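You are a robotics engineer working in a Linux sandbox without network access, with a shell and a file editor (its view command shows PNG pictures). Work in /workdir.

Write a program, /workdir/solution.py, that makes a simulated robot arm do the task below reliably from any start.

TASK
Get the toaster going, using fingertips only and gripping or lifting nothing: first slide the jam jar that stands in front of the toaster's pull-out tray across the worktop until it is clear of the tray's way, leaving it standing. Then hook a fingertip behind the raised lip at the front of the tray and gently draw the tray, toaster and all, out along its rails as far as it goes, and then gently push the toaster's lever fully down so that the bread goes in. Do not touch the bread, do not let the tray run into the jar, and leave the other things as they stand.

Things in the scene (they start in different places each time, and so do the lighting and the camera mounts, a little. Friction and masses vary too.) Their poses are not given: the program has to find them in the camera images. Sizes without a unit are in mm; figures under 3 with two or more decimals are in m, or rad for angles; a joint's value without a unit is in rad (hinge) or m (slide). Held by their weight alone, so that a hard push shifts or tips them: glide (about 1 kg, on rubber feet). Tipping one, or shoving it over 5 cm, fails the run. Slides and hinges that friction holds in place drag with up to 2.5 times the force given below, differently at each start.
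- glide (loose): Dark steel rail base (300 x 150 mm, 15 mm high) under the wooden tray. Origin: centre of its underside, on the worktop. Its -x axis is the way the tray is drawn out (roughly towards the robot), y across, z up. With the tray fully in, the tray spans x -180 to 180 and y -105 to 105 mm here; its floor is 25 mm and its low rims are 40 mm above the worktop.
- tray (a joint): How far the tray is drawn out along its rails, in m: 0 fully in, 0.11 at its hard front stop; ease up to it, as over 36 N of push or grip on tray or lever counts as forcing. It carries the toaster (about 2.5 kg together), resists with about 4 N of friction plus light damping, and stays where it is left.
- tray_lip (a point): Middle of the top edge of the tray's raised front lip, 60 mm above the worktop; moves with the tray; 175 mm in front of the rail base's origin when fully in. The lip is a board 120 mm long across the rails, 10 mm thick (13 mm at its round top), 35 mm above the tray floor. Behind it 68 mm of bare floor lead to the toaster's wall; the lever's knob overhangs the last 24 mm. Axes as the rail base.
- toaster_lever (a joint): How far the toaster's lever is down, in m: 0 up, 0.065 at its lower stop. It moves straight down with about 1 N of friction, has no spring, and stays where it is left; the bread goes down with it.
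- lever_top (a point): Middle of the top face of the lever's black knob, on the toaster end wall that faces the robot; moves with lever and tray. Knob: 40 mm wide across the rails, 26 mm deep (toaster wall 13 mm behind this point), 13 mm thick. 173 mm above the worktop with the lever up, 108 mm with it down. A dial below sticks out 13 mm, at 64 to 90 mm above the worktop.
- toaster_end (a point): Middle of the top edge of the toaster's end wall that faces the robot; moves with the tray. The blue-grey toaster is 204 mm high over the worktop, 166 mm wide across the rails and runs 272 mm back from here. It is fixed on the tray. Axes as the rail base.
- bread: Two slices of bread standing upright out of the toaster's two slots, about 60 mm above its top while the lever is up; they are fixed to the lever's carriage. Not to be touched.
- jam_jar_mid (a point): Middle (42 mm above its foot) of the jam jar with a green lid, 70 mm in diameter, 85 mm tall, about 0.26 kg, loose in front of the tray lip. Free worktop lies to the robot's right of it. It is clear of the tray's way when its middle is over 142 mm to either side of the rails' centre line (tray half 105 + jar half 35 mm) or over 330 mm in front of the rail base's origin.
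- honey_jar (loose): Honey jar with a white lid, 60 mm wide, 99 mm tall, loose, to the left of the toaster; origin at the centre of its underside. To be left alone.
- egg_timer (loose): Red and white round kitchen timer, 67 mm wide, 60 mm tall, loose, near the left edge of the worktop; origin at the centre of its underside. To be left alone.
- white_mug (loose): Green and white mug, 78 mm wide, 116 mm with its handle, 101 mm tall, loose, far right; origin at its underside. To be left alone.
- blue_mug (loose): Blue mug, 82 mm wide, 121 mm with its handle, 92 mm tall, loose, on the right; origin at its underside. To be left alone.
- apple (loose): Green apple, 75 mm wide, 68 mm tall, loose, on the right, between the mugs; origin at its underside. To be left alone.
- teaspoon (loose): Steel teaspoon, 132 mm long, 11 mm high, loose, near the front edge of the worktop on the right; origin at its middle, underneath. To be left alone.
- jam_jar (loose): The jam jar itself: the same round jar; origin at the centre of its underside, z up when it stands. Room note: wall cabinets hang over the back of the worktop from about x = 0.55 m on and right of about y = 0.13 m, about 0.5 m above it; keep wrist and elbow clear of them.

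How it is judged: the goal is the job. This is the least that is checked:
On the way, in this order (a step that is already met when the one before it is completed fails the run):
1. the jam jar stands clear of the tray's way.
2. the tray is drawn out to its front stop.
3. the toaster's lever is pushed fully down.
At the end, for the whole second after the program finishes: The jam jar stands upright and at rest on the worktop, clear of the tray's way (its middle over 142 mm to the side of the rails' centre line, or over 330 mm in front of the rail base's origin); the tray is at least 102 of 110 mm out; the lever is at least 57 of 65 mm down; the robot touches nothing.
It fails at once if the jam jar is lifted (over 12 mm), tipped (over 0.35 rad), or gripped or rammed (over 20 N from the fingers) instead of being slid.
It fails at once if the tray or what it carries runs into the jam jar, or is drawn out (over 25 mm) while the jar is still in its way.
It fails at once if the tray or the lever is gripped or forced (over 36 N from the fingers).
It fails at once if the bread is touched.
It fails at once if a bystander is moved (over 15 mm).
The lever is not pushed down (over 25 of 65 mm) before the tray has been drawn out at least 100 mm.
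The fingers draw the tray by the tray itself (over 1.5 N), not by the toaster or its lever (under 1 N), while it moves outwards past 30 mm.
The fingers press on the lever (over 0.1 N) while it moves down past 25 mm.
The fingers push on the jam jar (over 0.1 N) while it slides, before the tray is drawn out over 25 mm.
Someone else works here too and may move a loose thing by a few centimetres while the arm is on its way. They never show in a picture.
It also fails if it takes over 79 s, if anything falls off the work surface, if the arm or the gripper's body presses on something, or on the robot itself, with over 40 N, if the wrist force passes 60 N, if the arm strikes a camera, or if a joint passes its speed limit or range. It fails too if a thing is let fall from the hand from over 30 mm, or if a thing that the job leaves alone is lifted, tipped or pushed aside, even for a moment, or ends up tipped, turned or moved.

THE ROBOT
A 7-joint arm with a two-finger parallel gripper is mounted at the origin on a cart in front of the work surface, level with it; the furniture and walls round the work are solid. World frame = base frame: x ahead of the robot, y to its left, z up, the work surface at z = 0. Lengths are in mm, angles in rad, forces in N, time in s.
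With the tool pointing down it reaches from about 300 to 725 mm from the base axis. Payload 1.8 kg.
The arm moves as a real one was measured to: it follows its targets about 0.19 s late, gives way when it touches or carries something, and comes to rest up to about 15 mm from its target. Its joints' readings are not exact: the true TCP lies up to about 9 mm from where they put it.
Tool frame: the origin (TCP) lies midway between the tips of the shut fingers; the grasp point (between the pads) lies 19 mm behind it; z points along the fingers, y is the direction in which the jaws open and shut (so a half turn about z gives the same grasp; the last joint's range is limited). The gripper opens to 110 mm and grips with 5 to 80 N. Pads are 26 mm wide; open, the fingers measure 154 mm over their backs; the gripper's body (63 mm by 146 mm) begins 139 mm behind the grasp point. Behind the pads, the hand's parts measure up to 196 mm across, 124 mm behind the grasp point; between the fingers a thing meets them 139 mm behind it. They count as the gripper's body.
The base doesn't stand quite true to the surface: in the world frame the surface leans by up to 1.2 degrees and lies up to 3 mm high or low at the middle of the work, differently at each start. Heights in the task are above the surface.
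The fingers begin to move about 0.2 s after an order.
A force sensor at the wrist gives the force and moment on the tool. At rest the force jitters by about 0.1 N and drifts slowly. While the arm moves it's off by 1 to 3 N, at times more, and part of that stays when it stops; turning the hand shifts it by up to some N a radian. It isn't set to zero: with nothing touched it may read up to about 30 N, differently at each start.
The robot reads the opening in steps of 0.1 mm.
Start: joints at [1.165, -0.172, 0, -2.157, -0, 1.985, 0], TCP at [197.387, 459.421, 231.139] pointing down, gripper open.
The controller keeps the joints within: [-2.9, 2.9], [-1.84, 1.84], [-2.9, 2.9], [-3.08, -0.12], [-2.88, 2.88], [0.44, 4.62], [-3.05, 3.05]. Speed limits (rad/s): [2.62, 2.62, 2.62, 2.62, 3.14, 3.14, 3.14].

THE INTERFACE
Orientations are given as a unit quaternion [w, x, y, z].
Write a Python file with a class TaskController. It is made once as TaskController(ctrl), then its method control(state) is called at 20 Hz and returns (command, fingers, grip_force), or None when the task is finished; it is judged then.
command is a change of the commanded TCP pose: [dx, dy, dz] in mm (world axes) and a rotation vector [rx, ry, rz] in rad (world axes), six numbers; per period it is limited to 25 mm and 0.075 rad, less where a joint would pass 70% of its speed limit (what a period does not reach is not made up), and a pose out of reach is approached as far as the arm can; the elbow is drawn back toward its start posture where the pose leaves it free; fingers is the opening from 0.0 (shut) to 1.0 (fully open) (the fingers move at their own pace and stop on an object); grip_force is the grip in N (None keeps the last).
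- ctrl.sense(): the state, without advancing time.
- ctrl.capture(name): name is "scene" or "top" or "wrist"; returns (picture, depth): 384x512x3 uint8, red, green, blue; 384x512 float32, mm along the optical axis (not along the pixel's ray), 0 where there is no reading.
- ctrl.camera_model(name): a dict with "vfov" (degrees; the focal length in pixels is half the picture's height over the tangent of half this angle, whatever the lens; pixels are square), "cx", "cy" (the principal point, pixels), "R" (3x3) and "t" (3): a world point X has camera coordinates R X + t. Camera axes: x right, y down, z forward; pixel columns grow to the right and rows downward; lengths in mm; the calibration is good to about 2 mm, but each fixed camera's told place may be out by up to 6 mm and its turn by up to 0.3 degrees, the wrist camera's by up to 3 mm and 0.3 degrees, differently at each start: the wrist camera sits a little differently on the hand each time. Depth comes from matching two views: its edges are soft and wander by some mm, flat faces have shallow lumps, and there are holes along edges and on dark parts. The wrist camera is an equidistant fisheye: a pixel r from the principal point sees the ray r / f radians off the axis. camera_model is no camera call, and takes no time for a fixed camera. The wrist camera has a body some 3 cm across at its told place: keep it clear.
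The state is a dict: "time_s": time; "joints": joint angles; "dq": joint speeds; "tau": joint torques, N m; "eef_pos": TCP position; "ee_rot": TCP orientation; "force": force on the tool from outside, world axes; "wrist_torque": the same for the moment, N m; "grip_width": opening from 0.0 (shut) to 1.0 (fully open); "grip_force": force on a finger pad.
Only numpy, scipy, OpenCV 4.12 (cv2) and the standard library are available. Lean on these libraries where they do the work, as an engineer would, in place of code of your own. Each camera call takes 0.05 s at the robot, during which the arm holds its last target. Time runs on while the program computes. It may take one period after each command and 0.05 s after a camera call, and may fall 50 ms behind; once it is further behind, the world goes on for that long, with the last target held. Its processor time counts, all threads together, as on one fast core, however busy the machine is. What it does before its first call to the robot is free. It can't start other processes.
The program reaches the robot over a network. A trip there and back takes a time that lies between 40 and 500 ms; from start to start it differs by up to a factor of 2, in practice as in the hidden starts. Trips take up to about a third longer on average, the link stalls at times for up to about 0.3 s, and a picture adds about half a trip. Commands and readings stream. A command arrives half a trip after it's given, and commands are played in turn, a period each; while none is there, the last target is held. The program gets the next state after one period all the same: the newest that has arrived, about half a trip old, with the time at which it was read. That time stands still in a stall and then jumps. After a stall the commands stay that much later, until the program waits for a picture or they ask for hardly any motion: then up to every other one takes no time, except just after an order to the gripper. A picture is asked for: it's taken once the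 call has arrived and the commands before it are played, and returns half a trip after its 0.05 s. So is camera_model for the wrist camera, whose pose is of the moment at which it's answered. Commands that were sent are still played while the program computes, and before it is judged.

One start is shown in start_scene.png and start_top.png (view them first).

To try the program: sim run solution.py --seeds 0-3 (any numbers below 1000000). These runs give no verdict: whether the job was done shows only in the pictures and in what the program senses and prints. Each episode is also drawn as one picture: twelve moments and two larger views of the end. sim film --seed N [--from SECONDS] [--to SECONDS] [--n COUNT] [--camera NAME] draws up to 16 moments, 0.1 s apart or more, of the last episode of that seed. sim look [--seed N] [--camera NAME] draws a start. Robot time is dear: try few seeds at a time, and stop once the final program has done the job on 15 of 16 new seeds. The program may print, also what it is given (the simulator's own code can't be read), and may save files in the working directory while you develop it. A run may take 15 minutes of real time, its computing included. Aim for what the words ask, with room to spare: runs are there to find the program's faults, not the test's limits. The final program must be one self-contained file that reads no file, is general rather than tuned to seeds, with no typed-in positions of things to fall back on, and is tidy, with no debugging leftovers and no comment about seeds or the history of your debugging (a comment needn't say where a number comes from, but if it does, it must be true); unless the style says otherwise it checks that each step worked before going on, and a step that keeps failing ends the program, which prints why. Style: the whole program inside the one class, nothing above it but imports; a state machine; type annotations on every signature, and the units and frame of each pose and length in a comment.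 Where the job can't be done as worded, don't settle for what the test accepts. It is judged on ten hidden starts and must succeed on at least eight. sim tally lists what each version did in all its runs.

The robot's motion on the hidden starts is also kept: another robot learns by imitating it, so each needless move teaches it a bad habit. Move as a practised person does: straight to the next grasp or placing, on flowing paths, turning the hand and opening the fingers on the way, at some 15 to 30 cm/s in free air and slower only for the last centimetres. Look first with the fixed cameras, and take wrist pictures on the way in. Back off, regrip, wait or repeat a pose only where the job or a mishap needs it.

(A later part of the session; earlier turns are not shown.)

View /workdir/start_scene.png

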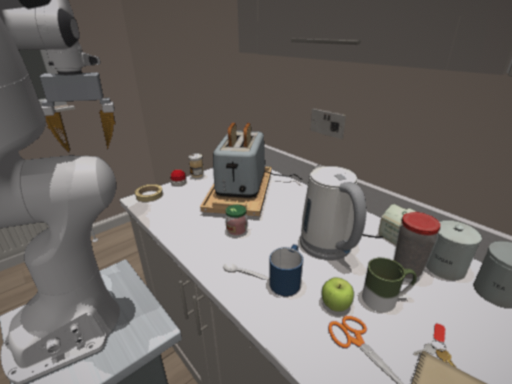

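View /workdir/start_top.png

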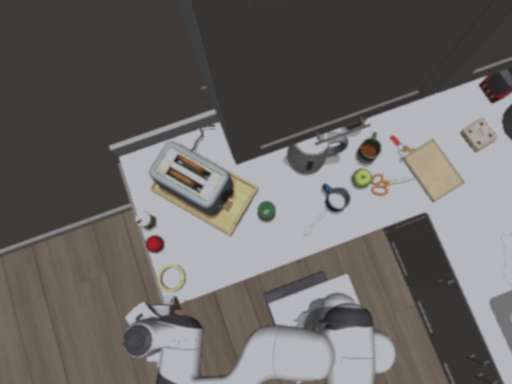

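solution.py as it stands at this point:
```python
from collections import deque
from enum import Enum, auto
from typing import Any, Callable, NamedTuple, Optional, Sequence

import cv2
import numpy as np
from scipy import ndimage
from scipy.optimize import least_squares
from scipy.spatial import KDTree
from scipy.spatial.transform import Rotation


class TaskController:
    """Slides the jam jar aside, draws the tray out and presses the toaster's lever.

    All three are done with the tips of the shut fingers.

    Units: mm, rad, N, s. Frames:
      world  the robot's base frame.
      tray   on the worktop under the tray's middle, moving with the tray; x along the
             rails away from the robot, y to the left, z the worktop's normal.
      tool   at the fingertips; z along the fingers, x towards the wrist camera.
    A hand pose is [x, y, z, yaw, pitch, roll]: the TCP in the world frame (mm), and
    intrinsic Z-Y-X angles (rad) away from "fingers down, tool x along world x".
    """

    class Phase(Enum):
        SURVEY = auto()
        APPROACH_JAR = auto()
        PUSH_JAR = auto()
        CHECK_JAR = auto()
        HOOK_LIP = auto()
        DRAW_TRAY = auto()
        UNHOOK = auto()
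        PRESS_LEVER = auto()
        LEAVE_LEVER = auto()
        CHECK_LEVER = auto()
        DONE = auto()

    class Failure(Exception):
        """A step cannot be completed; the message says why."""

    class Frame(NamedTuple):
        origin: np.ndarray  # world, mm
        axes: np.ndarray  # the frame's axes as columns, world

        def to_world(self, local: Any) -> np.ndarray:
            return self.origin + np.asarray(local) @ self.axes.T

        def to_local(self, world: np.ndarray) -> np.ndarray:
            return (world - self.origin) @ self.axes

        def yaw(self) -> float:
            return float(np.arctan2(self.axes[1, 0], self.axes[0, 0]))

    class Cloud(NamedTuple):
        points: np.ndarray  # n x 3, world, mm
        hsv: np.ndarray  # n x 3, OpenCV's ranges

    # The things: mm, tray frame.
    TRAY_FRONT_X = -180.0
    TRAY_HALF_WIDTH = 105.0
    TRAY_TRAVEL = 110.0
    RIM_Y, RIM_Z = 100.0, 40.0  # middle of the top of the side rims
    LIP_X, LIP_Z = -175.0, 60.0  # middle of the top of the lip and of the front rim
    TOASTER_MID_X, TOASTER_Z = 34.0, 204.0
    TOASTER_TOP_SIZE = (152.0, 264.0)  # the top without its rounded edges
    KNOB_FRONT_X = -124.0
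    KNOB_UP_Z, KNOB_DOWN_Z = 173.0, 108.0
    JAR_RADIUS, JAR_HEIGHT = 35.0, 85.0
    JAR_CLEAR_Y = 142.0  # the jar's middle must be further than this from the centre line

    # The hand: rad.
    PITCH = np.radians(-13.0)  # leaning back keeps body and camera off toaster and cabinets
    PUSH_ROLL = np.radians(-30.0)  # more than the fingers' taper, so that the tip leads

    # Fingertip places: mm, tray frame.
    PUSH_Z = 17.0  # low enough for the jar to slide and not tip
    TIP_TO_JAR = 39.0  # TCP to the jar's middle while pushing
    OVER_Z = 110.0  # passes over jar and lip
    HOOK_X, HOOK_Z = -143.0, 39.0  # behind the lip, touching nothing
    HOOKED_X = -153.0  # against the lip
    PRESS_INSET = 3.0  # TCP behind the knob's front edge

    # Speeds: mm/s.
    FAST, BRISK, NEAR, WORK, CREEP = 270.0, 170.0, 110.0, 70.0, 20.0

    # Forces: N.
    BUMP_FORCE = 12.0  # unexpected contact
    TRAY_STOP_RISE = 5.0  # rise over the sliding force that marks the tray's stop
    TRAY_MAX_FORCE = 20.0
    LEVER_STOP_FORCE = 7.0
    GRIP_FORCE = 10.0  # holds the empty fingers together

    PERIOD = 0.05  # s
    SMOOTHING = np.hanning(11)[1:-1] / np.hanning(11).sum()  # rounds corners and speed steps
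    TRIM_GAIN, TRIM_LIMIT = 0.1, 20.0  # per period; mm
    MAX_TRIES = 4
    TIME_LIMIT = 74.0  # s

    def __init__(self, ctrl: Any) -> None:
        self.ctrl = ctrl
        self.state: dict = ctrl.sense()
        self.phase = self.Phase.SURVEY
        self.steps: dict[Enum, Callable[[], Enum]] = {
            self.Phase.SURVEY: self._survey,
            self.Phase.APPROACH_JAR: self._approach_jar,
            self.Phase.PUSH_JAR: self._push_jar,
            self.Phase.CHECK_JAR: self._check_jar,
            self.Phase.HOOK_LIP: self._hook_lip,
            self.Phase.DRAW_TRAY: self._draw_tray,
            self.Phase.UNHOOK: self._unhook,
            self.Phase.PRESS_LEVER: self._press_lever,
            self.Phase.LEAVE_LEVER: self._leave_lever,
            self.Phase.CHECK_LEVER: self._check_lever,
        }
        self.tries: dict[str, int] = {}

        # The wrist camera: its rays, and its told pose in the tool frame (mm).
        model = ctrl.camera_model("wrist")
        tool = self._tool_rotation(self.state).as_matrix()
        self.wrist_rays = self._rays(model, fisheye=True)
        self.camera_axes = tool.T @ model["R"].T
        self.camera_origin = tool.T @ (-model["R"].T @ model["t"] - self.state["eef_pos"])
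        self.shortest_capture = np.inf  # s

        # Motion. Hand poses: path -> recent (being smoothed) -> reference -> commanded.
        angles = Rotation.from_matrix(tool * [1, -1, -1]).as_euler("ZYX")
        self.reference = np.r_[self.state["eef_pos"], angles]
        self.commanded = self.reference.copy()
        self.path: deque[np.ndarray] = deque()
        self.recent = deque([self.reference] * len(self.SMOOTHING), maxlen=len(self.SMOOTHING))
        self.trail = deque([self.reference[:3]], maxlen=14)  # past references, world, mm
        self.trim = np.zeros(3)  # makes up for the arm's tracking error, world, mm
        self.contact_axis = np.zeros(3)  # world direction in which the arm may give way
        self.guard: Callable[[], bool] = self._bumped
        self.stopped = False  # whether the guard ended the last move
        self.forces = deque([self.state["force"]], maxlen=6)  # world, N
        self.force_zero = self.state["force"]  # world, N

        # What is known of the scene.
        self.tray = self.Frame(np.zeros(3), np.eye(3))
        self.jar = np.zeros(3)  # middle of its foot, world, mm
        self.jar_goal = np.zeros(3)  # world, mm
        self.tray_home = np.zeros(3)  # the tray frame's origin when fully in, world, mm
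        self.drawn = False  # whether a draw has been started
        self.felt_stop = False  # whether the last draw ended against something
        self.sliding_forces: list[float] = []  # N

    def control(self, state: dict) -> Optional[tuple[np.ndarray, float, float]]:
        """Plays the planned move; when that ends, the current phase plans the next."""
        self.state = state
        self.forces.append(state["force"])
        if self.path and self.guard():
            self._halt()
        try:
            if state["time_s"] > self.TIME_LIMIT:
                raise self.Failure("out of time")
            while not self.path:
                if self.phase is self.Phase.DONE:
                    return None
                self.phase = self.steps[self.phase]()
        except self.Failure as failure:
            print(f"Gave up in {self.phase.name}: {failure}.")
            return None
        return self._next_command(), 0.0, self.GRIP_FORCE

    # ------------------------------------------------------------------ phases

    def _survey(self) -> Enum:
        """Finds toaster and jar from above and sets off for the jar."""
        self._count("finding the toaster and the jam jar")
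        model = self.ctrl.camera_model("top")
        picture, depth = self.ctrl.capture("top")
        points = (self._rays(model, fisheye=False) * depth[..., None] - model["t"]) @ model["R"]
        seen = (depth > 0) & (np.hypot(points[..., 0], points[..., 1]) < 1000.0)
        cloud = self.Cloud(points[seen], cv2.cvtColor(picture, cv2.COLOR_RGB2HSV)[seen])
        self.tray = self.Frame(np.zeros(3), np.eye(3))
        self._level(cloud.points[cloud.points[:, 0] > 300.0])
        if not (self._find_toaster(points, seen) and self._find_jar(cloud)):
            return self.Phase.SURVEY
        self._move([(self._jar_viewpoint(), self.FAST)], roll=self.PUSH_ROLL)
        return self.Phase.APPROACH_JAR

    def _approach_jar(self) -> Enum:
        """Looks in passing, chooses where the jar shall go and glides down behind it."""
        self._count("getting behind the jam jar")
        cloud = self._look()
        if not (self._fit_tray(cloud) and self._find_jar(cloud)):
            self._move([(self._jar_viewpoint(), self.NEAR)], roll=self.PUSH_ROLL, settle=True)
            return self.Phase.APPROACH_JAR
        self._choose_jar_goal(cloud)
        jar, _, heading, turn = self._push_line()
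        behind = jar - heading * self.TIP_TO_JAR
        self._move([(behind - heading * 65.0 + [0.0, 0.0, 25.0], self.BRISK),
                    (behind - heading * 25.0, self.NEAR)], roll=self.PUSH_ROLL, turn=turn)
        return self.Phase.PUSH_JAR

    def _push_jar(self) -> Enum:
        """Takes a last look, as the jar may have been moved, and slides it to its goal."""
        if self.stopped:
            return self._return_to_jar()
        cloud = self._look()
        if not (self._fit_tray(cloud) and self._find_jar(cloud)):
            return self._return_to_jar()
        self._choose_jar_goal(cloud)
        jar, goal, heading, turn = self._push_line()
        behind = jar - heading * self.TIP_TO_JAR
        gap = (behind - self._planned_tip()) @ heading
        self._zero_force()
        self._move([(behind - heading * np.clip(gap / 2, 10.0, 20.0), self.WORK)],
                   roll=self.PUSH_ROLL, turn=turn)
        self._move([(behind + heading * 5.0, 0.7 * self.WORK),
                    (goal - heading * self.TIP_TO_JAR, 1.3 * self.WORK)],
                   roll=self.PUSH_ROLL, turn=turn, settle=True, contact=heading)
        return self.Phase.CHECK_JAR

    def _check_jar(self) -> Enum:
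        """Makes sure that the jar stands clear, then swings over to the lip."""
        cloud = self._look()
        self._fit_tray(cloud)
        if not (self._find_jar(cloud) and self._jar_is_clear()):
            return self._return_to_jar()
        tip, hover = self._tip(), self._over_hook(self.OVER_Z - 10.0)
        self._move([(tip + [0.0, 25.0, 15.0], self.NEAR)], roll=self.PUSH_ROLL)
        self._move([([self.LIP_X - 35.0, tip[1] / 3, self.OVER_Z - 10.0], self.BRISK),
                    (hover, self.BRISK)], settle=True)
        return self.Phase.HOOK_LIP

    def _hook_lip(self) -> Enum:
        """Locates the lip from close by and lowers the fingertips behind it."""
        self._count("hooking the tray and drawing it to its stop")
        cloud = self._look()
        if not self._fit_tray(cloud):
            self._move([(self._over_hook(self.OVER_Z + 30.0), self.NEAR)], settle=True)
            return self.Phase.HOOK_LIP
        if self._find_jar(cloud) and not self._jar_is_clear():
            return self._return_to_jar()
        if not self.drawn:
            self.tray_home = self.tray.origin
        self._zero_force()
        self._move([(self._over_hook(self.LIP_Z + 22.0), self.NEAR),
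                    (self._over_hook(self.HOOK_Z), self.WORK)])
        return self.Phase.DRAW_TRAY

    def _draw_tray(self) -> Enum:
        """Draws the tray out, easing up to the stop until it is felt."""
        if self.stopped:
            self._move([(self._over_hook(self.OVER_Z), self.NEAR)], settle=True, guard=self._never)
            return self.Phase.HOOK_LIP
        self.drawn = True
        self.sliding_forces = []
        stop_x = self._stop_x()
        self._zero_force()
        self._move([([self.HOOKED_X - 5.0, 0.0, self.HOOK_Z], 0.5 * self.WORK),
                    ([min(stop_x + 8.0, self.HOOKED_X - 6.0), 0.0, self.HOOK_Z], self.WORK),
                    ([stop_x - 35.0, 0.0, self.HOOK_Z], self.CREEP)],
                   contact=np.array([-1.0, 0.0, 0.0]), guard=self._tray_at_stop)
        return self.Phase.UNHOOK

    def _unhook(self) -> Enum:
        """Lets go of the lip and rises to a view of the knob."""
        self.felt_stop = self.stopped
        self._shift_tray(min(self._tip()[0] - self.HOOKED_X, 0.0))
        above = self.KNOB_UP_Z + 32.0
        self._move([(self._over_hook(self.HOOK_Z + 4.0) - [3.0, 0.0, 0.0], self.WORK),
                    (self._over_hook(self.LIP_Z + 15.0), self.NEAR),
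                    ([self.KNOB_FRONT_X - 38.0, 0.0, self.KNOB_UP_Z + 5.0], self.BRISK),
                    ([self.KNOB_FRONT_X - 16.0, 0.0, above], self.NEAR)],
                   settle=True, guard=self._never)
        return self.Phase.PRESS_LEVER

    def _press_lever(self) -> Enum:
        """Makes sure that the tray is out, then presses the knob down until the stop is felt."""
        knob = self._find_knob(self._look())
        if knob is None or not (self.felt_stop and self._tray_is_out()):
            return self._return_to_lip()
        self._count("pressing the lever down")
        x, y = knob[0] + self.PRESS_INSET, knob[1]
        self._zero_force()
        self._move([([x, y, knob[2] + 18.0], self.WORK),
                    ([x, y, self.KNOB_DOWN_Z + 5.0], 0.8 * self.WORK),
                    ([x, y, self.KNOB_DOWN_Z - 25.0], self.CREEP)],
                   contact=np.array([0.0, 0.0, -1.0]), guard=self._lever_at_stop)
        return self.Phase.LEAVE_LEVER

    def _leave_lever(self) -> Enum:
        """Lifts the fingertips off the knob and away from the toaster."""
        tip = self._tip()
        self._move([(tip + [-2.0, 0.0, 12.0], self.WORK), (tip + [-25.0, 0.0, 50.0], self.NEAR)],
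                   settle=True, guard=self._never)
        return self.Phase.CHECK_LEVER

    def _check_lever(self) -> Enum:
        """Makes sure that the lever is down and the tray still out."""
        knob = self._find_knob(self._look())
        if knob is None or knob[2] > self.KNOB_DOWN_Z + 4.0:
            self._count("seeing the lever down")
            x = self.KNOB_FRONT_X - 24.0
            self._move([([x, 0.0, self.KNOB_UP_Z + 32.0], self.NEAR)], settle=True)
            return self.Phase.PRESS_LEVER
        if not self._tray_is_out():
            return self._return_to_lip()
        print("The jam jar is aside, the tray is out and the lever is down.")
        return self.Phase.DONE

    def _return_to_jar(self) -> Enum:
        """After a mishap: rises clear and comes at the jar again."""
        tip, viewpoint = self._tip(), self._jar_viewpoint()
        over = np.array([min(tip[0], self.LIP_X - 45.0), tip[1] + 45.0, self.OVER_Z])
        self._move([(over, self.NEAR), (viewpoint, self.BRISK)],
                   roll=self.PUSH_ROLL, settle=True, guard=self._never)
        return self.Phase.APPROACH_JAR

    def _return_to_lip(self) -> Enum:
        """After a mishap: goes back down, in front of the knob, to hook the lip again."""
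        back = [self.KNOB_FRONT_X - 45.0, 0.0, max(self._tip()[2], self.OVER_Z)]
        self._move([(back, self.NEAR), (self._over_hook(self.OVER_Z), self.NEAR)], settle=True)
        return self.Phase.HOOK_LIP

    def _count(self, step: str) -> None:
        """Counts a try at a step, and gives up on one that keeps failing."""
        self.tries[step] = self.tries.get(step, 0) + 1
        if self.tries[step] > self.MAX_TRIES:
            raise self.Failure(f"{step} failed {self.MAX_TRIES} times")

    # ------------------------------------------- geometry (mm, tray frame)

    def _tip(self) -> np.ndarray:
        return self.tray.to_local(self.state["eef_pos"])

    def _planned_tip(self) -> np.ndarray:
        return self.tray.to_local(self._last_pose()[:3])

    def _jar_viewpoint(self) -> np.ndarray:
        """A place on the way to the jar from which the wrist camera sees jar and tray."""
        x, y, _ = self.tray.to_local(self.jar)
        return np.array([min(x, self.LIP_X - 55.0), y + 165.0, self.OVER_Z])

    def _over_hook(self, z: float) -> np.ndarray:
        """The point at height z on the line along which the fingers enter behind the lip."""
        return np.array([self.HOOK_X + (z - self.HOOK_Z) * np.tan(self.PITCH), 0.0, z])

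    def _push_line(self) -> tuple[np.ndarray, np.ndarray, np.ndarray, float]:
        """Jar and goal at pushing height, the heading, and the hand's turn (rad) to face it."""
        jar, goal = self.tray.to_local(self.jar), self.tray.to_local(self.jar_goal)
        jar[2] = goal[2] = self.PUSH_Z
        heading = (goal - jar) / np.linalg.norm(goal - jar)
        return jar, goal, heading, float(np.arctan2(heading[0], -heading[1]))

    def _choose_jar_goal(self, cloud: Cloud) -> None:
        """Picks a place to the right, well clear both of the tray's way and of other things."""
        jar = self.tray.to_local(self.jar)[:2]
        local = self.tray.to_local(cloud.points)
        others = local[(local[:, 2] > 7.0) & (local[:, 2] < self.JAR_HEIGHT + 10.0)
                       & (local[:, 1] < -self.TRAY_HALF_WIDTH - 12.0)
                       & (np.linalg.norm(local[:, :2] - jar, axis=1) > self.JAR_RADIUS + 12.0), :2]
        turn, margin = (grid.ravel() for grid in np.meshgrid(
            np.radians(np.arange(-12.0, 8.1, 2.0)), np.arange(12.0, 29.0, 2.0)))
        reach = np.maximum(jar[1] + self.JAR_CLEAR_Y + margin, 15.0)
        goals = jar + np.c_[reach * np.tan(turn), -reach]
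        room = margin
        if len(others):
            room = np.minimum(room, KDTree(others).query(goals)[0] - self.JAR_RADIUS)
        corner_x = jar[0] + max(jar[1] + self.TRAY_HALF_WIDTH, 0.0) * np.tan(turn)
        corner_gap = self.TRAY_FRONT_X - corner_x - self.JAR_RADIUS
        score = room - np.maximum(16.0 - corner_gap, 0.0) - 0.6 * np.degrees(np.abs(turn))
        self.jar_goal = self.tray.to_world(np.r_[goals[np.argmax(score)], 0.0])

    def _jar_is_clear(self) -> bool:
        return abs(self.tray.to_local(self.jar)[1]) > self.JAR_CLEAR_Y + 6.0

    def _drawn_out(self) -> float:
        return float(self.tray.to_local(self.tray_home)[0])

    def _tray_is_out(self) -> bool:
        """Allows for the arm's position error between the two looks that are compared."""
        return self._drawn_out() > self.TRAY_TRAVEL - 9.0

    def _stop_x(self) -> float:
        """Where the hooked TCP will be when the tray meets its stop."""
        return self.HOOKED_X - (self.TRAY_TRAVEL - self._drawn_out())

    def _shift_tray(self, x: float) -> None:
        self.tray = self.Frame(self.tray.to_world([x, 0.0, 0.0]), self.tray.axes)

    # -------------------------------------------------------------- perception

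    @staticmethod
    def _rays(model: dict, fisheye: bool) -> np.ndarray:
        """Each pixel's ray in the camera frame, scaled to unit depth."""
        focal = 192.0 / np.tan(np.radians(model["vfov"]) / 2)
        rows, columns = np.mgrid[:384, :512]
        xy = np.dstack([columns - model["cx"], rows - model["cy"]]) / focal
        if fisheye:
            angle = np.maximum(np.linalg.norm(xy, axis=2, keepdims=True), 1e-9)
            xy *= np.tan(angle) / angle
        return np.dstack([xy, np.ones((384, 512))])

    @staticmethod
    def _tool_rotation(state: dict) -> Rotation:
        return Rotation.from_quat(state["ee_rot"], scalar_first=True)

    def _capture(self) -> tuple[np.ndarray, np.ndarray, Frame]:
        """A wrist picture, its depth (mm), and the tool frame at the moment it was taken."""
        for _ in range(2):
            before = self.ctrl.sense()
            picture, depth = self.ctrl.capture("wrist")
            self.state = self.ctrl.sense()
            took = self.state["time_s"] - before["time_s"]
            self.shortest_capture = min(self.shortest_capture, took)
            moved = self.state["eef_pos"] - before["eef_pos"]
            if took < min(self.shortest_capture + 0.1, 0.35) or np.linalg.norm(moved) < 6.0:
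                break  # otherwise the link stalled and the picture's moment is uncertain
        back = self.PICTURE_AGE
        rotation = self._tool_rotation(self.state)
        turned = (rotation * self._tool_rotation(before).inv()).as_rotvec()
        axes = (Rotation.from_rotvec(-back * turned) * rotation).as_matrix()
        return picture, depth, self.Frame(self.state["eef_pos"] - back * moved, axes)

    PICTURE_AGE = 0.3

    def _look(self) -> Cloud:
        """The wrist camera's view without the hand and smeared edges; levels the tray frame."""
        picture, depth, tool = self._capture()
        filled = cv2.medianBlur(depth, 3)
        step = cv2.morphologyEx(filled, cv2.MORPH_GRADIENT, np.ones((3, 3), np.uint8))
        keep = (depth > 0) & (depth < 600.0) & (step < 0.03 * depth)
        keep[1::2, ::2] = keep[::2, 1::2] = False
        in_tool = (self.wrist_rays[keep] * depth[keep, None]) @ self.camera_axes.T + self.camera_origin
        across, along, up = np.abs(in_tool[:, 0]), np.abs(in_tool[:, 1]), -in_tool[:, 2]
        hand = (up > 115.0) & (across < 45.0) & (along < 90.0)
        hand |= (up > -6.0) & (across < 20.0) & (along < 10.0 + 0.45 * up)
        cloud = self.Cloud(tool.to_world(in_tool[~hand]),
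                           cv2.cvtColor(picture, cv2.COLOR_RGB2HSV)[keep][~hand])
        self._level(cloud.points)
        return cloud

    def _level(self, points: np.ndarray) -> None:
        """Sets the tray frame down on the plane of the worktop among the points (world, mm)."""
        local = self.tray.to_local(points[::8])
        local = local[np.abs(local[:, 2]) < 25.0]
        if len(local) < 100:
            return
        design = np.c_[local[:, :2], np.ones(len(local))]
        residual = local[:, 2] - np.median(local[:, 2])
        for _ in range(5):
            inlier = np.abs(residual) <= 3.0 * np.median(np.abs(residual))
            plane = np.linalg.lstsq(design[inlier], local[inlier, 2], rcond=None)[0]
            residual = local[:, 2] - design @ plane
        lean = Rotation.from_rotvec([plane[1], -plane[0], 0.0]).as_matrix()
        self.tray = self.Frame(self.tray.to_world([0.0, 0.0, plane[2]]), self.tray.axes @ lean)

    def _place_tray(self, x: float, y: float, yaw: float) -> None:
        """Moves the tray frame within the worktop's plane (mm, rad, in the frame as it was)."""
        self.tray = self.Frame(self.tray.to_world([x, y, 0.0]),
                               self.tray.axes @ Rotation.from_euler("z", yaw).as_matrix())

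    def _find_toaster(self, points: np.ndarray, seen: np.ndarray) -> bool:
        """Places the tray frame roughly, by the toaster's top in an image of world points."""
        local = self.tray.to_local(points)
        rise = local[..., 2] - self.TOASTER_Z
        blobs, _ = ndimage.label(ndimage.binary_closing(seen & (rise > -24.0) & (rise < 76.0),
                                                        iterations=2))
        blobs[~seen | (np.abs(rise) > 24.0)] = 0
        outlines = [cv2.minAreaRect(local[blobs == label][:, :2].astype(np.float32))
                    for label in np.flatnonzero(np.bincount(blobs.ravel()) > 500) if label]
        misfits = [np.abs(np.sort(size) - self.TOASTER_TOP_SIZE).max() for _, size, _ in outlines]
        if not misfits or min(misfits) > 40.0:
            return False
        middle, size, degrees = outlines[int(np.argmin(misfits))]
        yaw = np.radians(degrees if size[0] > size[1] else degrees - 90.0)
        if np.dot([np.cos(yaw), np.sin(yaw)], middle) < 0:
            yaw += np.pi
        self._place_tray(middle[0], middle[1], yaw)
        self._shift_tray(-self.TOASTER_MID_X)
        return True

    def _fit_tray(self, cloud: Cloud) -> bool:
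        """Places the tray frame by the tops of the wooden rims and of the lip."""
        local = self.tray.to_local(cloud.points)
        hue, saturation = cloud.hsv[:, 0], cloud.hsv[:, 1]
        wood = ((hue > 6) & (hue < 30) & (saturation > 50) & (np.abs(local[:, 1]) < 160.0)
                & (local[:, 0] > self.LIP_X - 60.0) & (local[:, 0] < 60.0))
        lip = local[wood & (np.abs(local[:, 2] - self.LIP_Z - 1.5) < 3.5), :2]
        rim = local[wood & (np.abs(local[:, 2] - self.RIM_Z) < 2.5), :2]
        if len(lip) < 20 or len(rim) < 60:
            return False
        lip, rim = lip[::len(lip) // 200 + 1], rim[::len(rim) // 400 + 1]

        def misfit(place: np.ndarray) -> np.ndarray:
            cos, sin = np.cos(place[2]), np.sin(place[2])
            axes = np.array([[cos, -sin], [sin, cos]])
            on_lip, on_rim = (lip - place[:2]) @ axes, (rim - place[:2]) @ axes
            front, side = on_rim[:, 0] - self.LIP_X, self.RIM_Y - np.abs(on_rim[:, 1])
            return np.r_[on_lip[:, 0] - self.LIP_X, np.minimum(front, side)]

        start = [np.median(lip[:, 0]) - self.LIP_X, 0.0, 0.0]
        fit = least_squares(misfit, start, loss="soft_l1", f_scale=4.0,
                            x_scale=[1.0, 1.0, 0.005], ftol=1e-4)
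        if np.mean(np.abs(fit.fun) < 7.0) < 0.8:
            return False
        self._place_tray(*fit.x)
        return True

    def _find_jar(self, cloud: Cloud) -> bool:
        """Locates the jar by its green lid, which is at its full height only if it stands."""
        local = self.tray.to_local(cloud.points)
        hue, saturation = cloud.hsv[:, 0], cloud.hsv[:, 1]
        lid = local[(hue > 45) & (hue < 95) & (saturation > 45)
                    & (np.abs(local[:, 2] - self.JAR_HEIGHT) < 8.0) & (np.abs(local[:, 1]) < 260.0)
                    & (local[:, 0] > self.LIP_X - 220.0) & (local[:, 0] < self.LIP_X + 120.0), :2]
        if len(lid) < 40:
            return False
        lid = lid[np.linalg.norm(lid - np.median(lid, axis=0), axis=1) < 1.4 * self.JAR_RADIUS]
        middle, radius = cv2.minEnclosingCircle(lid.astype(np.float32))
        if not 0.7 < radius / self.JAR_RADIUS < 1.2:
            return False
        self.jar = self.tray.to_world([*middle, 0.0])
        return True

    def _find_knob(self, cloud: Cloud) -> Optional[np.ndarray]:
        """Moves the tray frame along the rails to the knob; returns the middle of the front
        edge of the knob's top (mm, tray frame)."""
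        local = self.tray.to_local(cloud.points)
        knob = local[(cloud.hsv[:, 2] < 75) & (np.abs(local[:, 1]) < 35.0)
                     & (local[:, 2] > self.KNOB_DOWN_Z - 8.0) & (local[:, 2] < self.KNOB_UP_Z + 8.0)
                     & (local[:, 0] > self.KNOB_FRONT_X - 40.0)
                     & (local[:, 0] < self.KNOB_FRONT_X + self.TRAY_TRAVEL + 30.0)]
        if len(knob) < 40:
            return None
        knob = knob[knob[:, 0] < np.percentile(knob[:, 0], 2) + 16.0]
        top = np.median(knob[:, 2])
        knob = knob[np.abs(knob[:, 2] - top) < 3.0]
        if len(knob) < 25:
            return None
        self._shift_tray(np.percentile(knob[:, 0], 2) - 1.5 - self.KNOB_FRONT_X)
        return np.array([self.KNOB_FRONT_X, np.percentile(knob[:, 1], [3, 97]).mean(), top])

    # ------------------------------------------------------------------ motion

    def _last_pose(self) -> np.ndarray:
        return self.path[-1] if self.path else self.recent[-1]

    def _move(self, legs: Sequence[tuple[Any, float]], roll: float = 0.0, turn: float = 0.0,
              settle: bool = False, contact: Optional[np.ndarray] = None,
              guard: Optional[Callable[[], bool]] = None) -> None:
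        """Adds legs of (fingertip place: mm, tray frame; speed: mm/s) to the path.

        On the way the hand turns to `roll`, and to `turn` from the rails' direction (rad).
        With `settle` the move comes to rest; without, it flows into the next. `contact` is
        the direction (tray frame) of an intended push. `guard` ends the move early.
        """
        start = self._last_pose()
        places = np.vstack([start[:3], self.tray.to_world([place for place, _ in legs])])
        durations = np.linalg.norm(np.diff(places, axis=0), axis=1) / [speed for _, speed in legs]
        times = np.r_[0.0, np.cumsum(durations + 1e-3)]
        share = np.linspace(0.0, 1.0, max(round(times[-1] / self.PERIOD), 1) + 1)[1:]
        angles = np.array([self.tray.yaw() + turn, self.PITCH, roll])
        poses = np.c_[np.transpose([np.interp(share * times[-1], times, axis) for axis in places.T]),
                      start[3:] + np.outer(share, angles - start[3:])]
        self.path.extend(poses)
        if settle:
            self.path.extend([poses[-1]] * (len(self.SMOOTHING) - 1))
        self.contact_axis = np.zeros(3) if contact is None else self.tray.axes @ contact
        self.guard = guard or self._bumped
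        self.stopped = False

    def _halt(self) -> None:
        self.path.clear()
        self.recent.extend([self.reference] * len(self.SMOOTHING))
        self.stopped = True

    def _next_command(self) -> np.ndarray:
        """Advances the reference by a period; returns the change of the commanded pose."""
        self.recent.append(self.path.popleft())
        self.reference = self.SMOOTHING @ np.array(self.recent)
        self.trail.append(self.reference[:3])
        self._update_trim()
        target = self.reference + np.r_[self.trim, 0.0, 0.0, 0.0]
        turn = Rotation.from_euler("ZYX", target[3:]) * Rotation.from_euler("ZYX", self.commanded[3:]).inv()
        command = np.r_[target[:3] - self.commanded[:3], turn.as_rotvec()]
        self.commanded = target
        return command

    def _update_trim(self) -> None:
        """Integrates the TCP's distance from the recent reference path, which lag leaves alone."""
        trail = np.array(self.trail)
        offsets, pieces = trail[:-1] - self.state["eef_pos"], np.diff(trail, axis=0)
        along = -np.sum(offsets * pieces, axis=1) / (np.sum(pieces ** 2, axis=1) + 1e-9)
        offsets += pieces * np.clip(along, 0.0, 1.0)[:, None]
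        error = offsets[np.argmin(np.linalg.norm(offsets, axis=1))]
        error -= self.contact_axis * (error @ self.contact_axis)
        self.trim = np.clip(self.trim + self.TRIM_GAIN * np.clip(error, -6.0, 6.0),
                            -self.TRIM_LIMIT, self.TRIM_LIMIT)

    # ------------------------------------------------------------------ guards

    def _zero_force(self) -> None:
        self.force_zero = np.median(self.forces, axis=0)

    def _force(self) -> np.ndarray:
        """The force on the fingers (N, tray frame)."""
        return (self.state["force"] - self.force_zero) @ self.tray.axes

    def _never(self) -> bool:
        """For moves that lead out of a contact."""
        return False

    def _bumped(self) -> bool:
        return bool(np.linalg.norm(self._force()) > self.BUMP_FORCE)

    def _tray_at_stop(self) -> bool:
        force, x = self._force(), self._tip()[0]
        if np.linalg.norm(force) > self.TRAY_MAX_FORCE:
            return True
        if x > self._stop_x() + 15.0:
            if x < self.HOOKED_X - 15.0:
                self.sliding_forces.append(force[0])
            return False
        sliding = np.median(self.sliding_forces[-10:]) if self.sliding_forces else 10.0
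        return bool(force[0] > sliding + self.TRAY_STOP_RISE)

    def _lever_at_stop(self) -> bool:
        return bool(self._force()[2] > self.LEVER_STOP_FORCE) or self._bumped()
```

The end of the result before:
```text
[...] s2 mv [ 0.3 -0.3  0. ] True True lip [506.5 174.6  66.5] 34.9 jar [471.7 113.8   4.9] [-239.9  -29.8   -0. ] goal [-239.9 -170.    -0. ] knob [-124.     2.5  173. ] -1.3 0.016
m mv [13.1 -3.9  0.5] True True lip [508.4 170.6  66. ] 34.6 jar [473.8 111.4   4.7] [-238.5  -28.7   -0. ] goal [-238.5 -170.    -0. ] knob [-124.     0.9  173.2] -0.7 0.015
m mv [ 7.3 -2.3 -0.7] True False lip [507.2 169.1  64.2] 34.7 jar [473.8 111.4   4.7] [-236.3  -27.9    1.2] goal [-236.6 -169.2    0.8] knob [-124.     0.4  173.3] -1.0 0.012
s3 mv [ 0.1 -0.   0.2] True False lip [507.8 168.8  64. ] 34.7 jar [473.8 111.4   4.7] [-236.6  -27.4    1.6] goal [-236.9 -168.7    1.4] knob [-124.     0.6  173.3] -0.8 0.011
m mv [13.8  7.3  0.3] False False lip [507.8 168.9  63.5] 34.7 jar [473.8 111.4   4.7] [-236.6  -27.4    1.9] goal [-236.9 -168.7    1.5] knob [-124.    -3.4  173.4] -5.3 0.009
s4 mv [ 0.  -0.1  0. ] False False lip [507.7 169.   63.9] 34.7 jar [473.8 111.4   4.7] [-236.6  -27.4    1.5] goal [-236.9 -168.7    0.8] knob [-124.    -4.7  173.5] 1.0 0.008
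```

```bash
cd /workdir; python3 - <<'E'
s=open('solution.py').read()
s=s.replace('''        back = self.PICTURE_AGE
        rotation = self._tool_rotation(self.state)
        turned = (rotation * self._tool_rotation(before).inv()).as_rotvec()
        axes = (Rotation.from_rotvec(-back * turned) * rotation).as_matrix()
        return picture, depth, self.Frame(self.state["eef_pos"] - back * moved, axes)

    PICTURE_AGE = 0.3
''','''        # The picture is taken about midway between the two readings.
        midway = Rotation.concatenate([self._tool_rotation(before), self._tool_rotation(self.state)])
        return picture, depth, self.Frame(before["eef_pos"] + moved / 2, midway.mean().as_matrix())
''')
open('solution.py','w').write(s)
E
cat > wrap.txt <<'E'

import pickle as _pk
np.set_printoptions(suppress=True,precision=1,linewidth=200)
_Base=TaskController
class TaskController(_Base):
    def __init__(s,ctrl):
        super().__init__(ctrl);s.log=[];s.pics=[];s.key=None
        for k,f in list(s.steps.items()): s.steps[k]=s.wrap(k,f)
    def wrap(s,k,f):
        def g():
            t=s.state['time_s'];was=s.stopped;r=f()
            print('%5.2f %-12s->%-12s'%(t,k.name,r.name),'STOP' if was else '    ','tip',s._tip(),'lip',s.tray.to_world([-175,0,60]),'%.1f'%np.degrees(s.tray.yaw()),'jar',s.jar[:2],s.tray.to_local(s.jar)[:2],'goal',s.tray.to_local(s.jar_goal)[:2],'out %.1f'%(s._drawn_out() if s.drawn else 0),'trim',s.trim)
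            return r
        return g
    def _capture(s):
        r=super()._capture();s.pics.append((s.phase.name,r[0],r[1],r[2].origin,r[2].axes));return r
    def _find_knob(s,c):
        r=super()._find_knob(c);print('      knob',r);return r
    def control(s,st):
        if s.key is None:s.key=int(abs(st['force'][0])*1000)
        r=super().control(st)
        s.log.append(dict(t=st['time_s'],ph=s.phase.name,pos=st['eef_pos'],tip=s.tray.to_local(st['eef_pos']),ref=s.tray.to_local(s.reference[:3]),trim=s.trim@s.tray.axes,f=(st['force']-s.force_zero)@s.tray.axes,q=st['joints'],gf=st['grip_force']))
        if r is None:
            print('key',s.key)
            for ph in ['CHECK_JAR','UNHOOK','LEAVE_LEVER','PRESS_LEVER','CHECK_LEVER']:
                F=[np.linalg.norm(l['f']) for l in s.log if l['ph']==ph]
                if F:print('  maxF before',ph,'%.1f'%max(F),end='')
            print()
            _pk.dump(dict(log=s.log,pics=s.pics),open('/workdir/data/r%d.pkl'%s.key,'wb'))
        return r
E
cat > go.sh <<'E'
cd /workdir; cat solution.py wrap.txt > dbg.py; sim run dbg.py --seeds $1
E
cat > tr.py <<'E'
import pickle,sys,numpy as np
np.set_printoptions(suppress=True,precision=1,linewidth=200,formatter={'float':lambda x:'%6.1f'%x})
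L=pickle.load(open('data/r%s.pkl'%sys.argv[1],'rb'))['log'];a,b,k=map(float,sys.argv[2:5])
for i in range(1,len(L),int(k)):
    l=L[i];v=np.linalg.norm(l['pos']-L[i-1]['pos'])/max(l['t']-L[i-1]['t'],1e-3)
    if a<=l['t']<=b: print('%5.2f %-11s'%(l['t'],l['ph']),'tip',l['tip'],'ref',l['ref'],'trim',l['trim'],'F',l['f'],'v %3.0f'%v)
E
sh go.sh 1
```

```text
seed 1: ran (28.63 s)
  peaks (forces smoothed over 0.04 s; joint_speed as a share of its limit): {'wrist_N': 15.62, 'joint_speed': 0.7}
  printed:
     0.03 SURVEY      ->APPROACH_JAR      tip [-179.2  450.3  225.7] lip [509.1 138.1  59.2] 43.8 jar [477.7  70.3] [-243.8  -28.1] goal [-637.2  251.7] out 0.0 trim [0. 0. 0.]
     1.42 APPROACH_JAR->PUSH_JAR          tip [-231.6  229.6  133.9] lip [524.5 130.5  68.8] 45.2 jar [491.9  67.5] [-242.8  -21.1] goal [-242.8 -170. ] out 0.0 trim [-5.8 -5.1  3.2]
     2.58 PUSH_JAR    ->CHECK_JAR         tip [-245.8   68.3   42.3] lip [520.  131.1  63.5] 45.5 jar [486.7  66.7] [-244.1  -21.8] goal [-244.1 -170. ] out 0.0 trim [-1.8  4.9 -4.3]
     5.24 CHECK_JAR   ->HOOK_LIP          tip [-240.1 -126.3   18.4] lip [517.2 128.6  61.6] 45.3 jar [581.2 -24.5] [-238.2 -153.6] goal [-239.4 -170.5] out 0.0 trim [-1.2  5.5 -3.6]
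     7.06 HOOK_LIP    ->DRAW_TRAY         tip [-176.8   -5.6   91.3] lip [523.7 123.   64. ] 45.1 jar [589.2 -36.2] [-240.9 -158.1] goal [-239.4 -161.1] out 0.0 trim [-12.6  -5.3   6.9]
     8.01 DRAW_TRAY   ->UNHOOK            tip [-171.8   -5.9   71.5] lip [523.7 123.   64. ] 45.1 jar [589.2 -36.2] [-240.9 -158.1] goal [-239.4 -161.1] out 0.0 trim [-8.1  0.4 14.4]
    11.97 UNHOOK      ->PRESS_LEVER       tip [-153.     0.4   39.2] lip [428.2  27.   65.6] 45.1 jar [589.2 -36.2] [-105.6 -158.1] goal [-104.1 -161.1] out 135.4 trim [-16.8  11.5  19.4]
          knob [-124.    -2.8  172. ]
    13.80 PRESS_LEVER ->HOOK_LIP          tip [-277.     1.3  208.2] lip [522.4 121.5  62. ] 45.1 jar [589.2 -36.2] [-238.5 -158.1] goal [-237.  -161.1] out 2.4 trim [-13.5   8.3  18.3]
    16.22 HOOK_LIP    ->DRAW_TRAY         tip [-167.4   -2.3  106.1] lip [527.  126.6  68.1] 45.3 jar [587.7 -33.8] [-245.5 -155.6] goal [-244.6 -161.3] out -4.8 trim [-5.5 13.7 16. ]
    17.27 DRAW_TRAY   ->UNHOOK            tip [-153.9    1.3   73.9] lip [527.  126.6  68.1] 45.3 jar [587.7 -33.8] [-245.5 -155.6] goal [-244.6 -161.3] out -4.8 trim [-6.1 14.1 15.7]
    20.97 UNHOOK      ->PRESS_LEVER  STOP tip [-153.    -1.1   40.5] lip [452.7  51.6  69.4] 45.3 jar [587.7 -33.8] [-140.  -155.6] goal [-139.1 -161.3] out 100.7 trim [-9.6 17.3  5. ]
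          knob [-124.    -3.7  172.9]
    23.17 PRESS_LEVER ->LEAVE_LEVER       tip [-136.6    0.7  202.5] lip [447.9  46.8  64.3] 45.3 jar [587.7 -33.8] [-132.9 -155.6] goal [-132.  -161.3] out 107.8 trim [-13.8   7.7   8.4]
    25.97 LEAVE_LEVER ->CHECK_LEVER  STOP tip [-119.9   -5.1  106.8] lip [447.9  46.8  64.3] 45.3 jar [587.7 -33.8] [-132.9 -155.6] goal [-132.  -161.3] out 107.8 trim [-6.1 18.5  8.1]
          knob [-124.    -1.3  108. ]
    The jam jar is aside, the tray is out and the lever is down.
    27.05 CHECK_LEVER ->DONE              tip [-135.2   -3.4  151.5] lip [450.7  49.5  61.4] 45.3 jar [587.7 -33.8] [-136.9 -155.6] goal [-135.9 -161.3] out 103.9 trim [-11.4  17.3   7.5]
    key 1657
      maxF before CHECK_JAR 1.7  maxF before UNHOOK 17.7  maxF before LEAVE_LEVER 7.9  maxF before PRESS_LEVER 14.0  maxF before CHECK_LEVER 13.2
seed 1 drawn, picture: /workdir/pics/film_9_1.png
1 run
```

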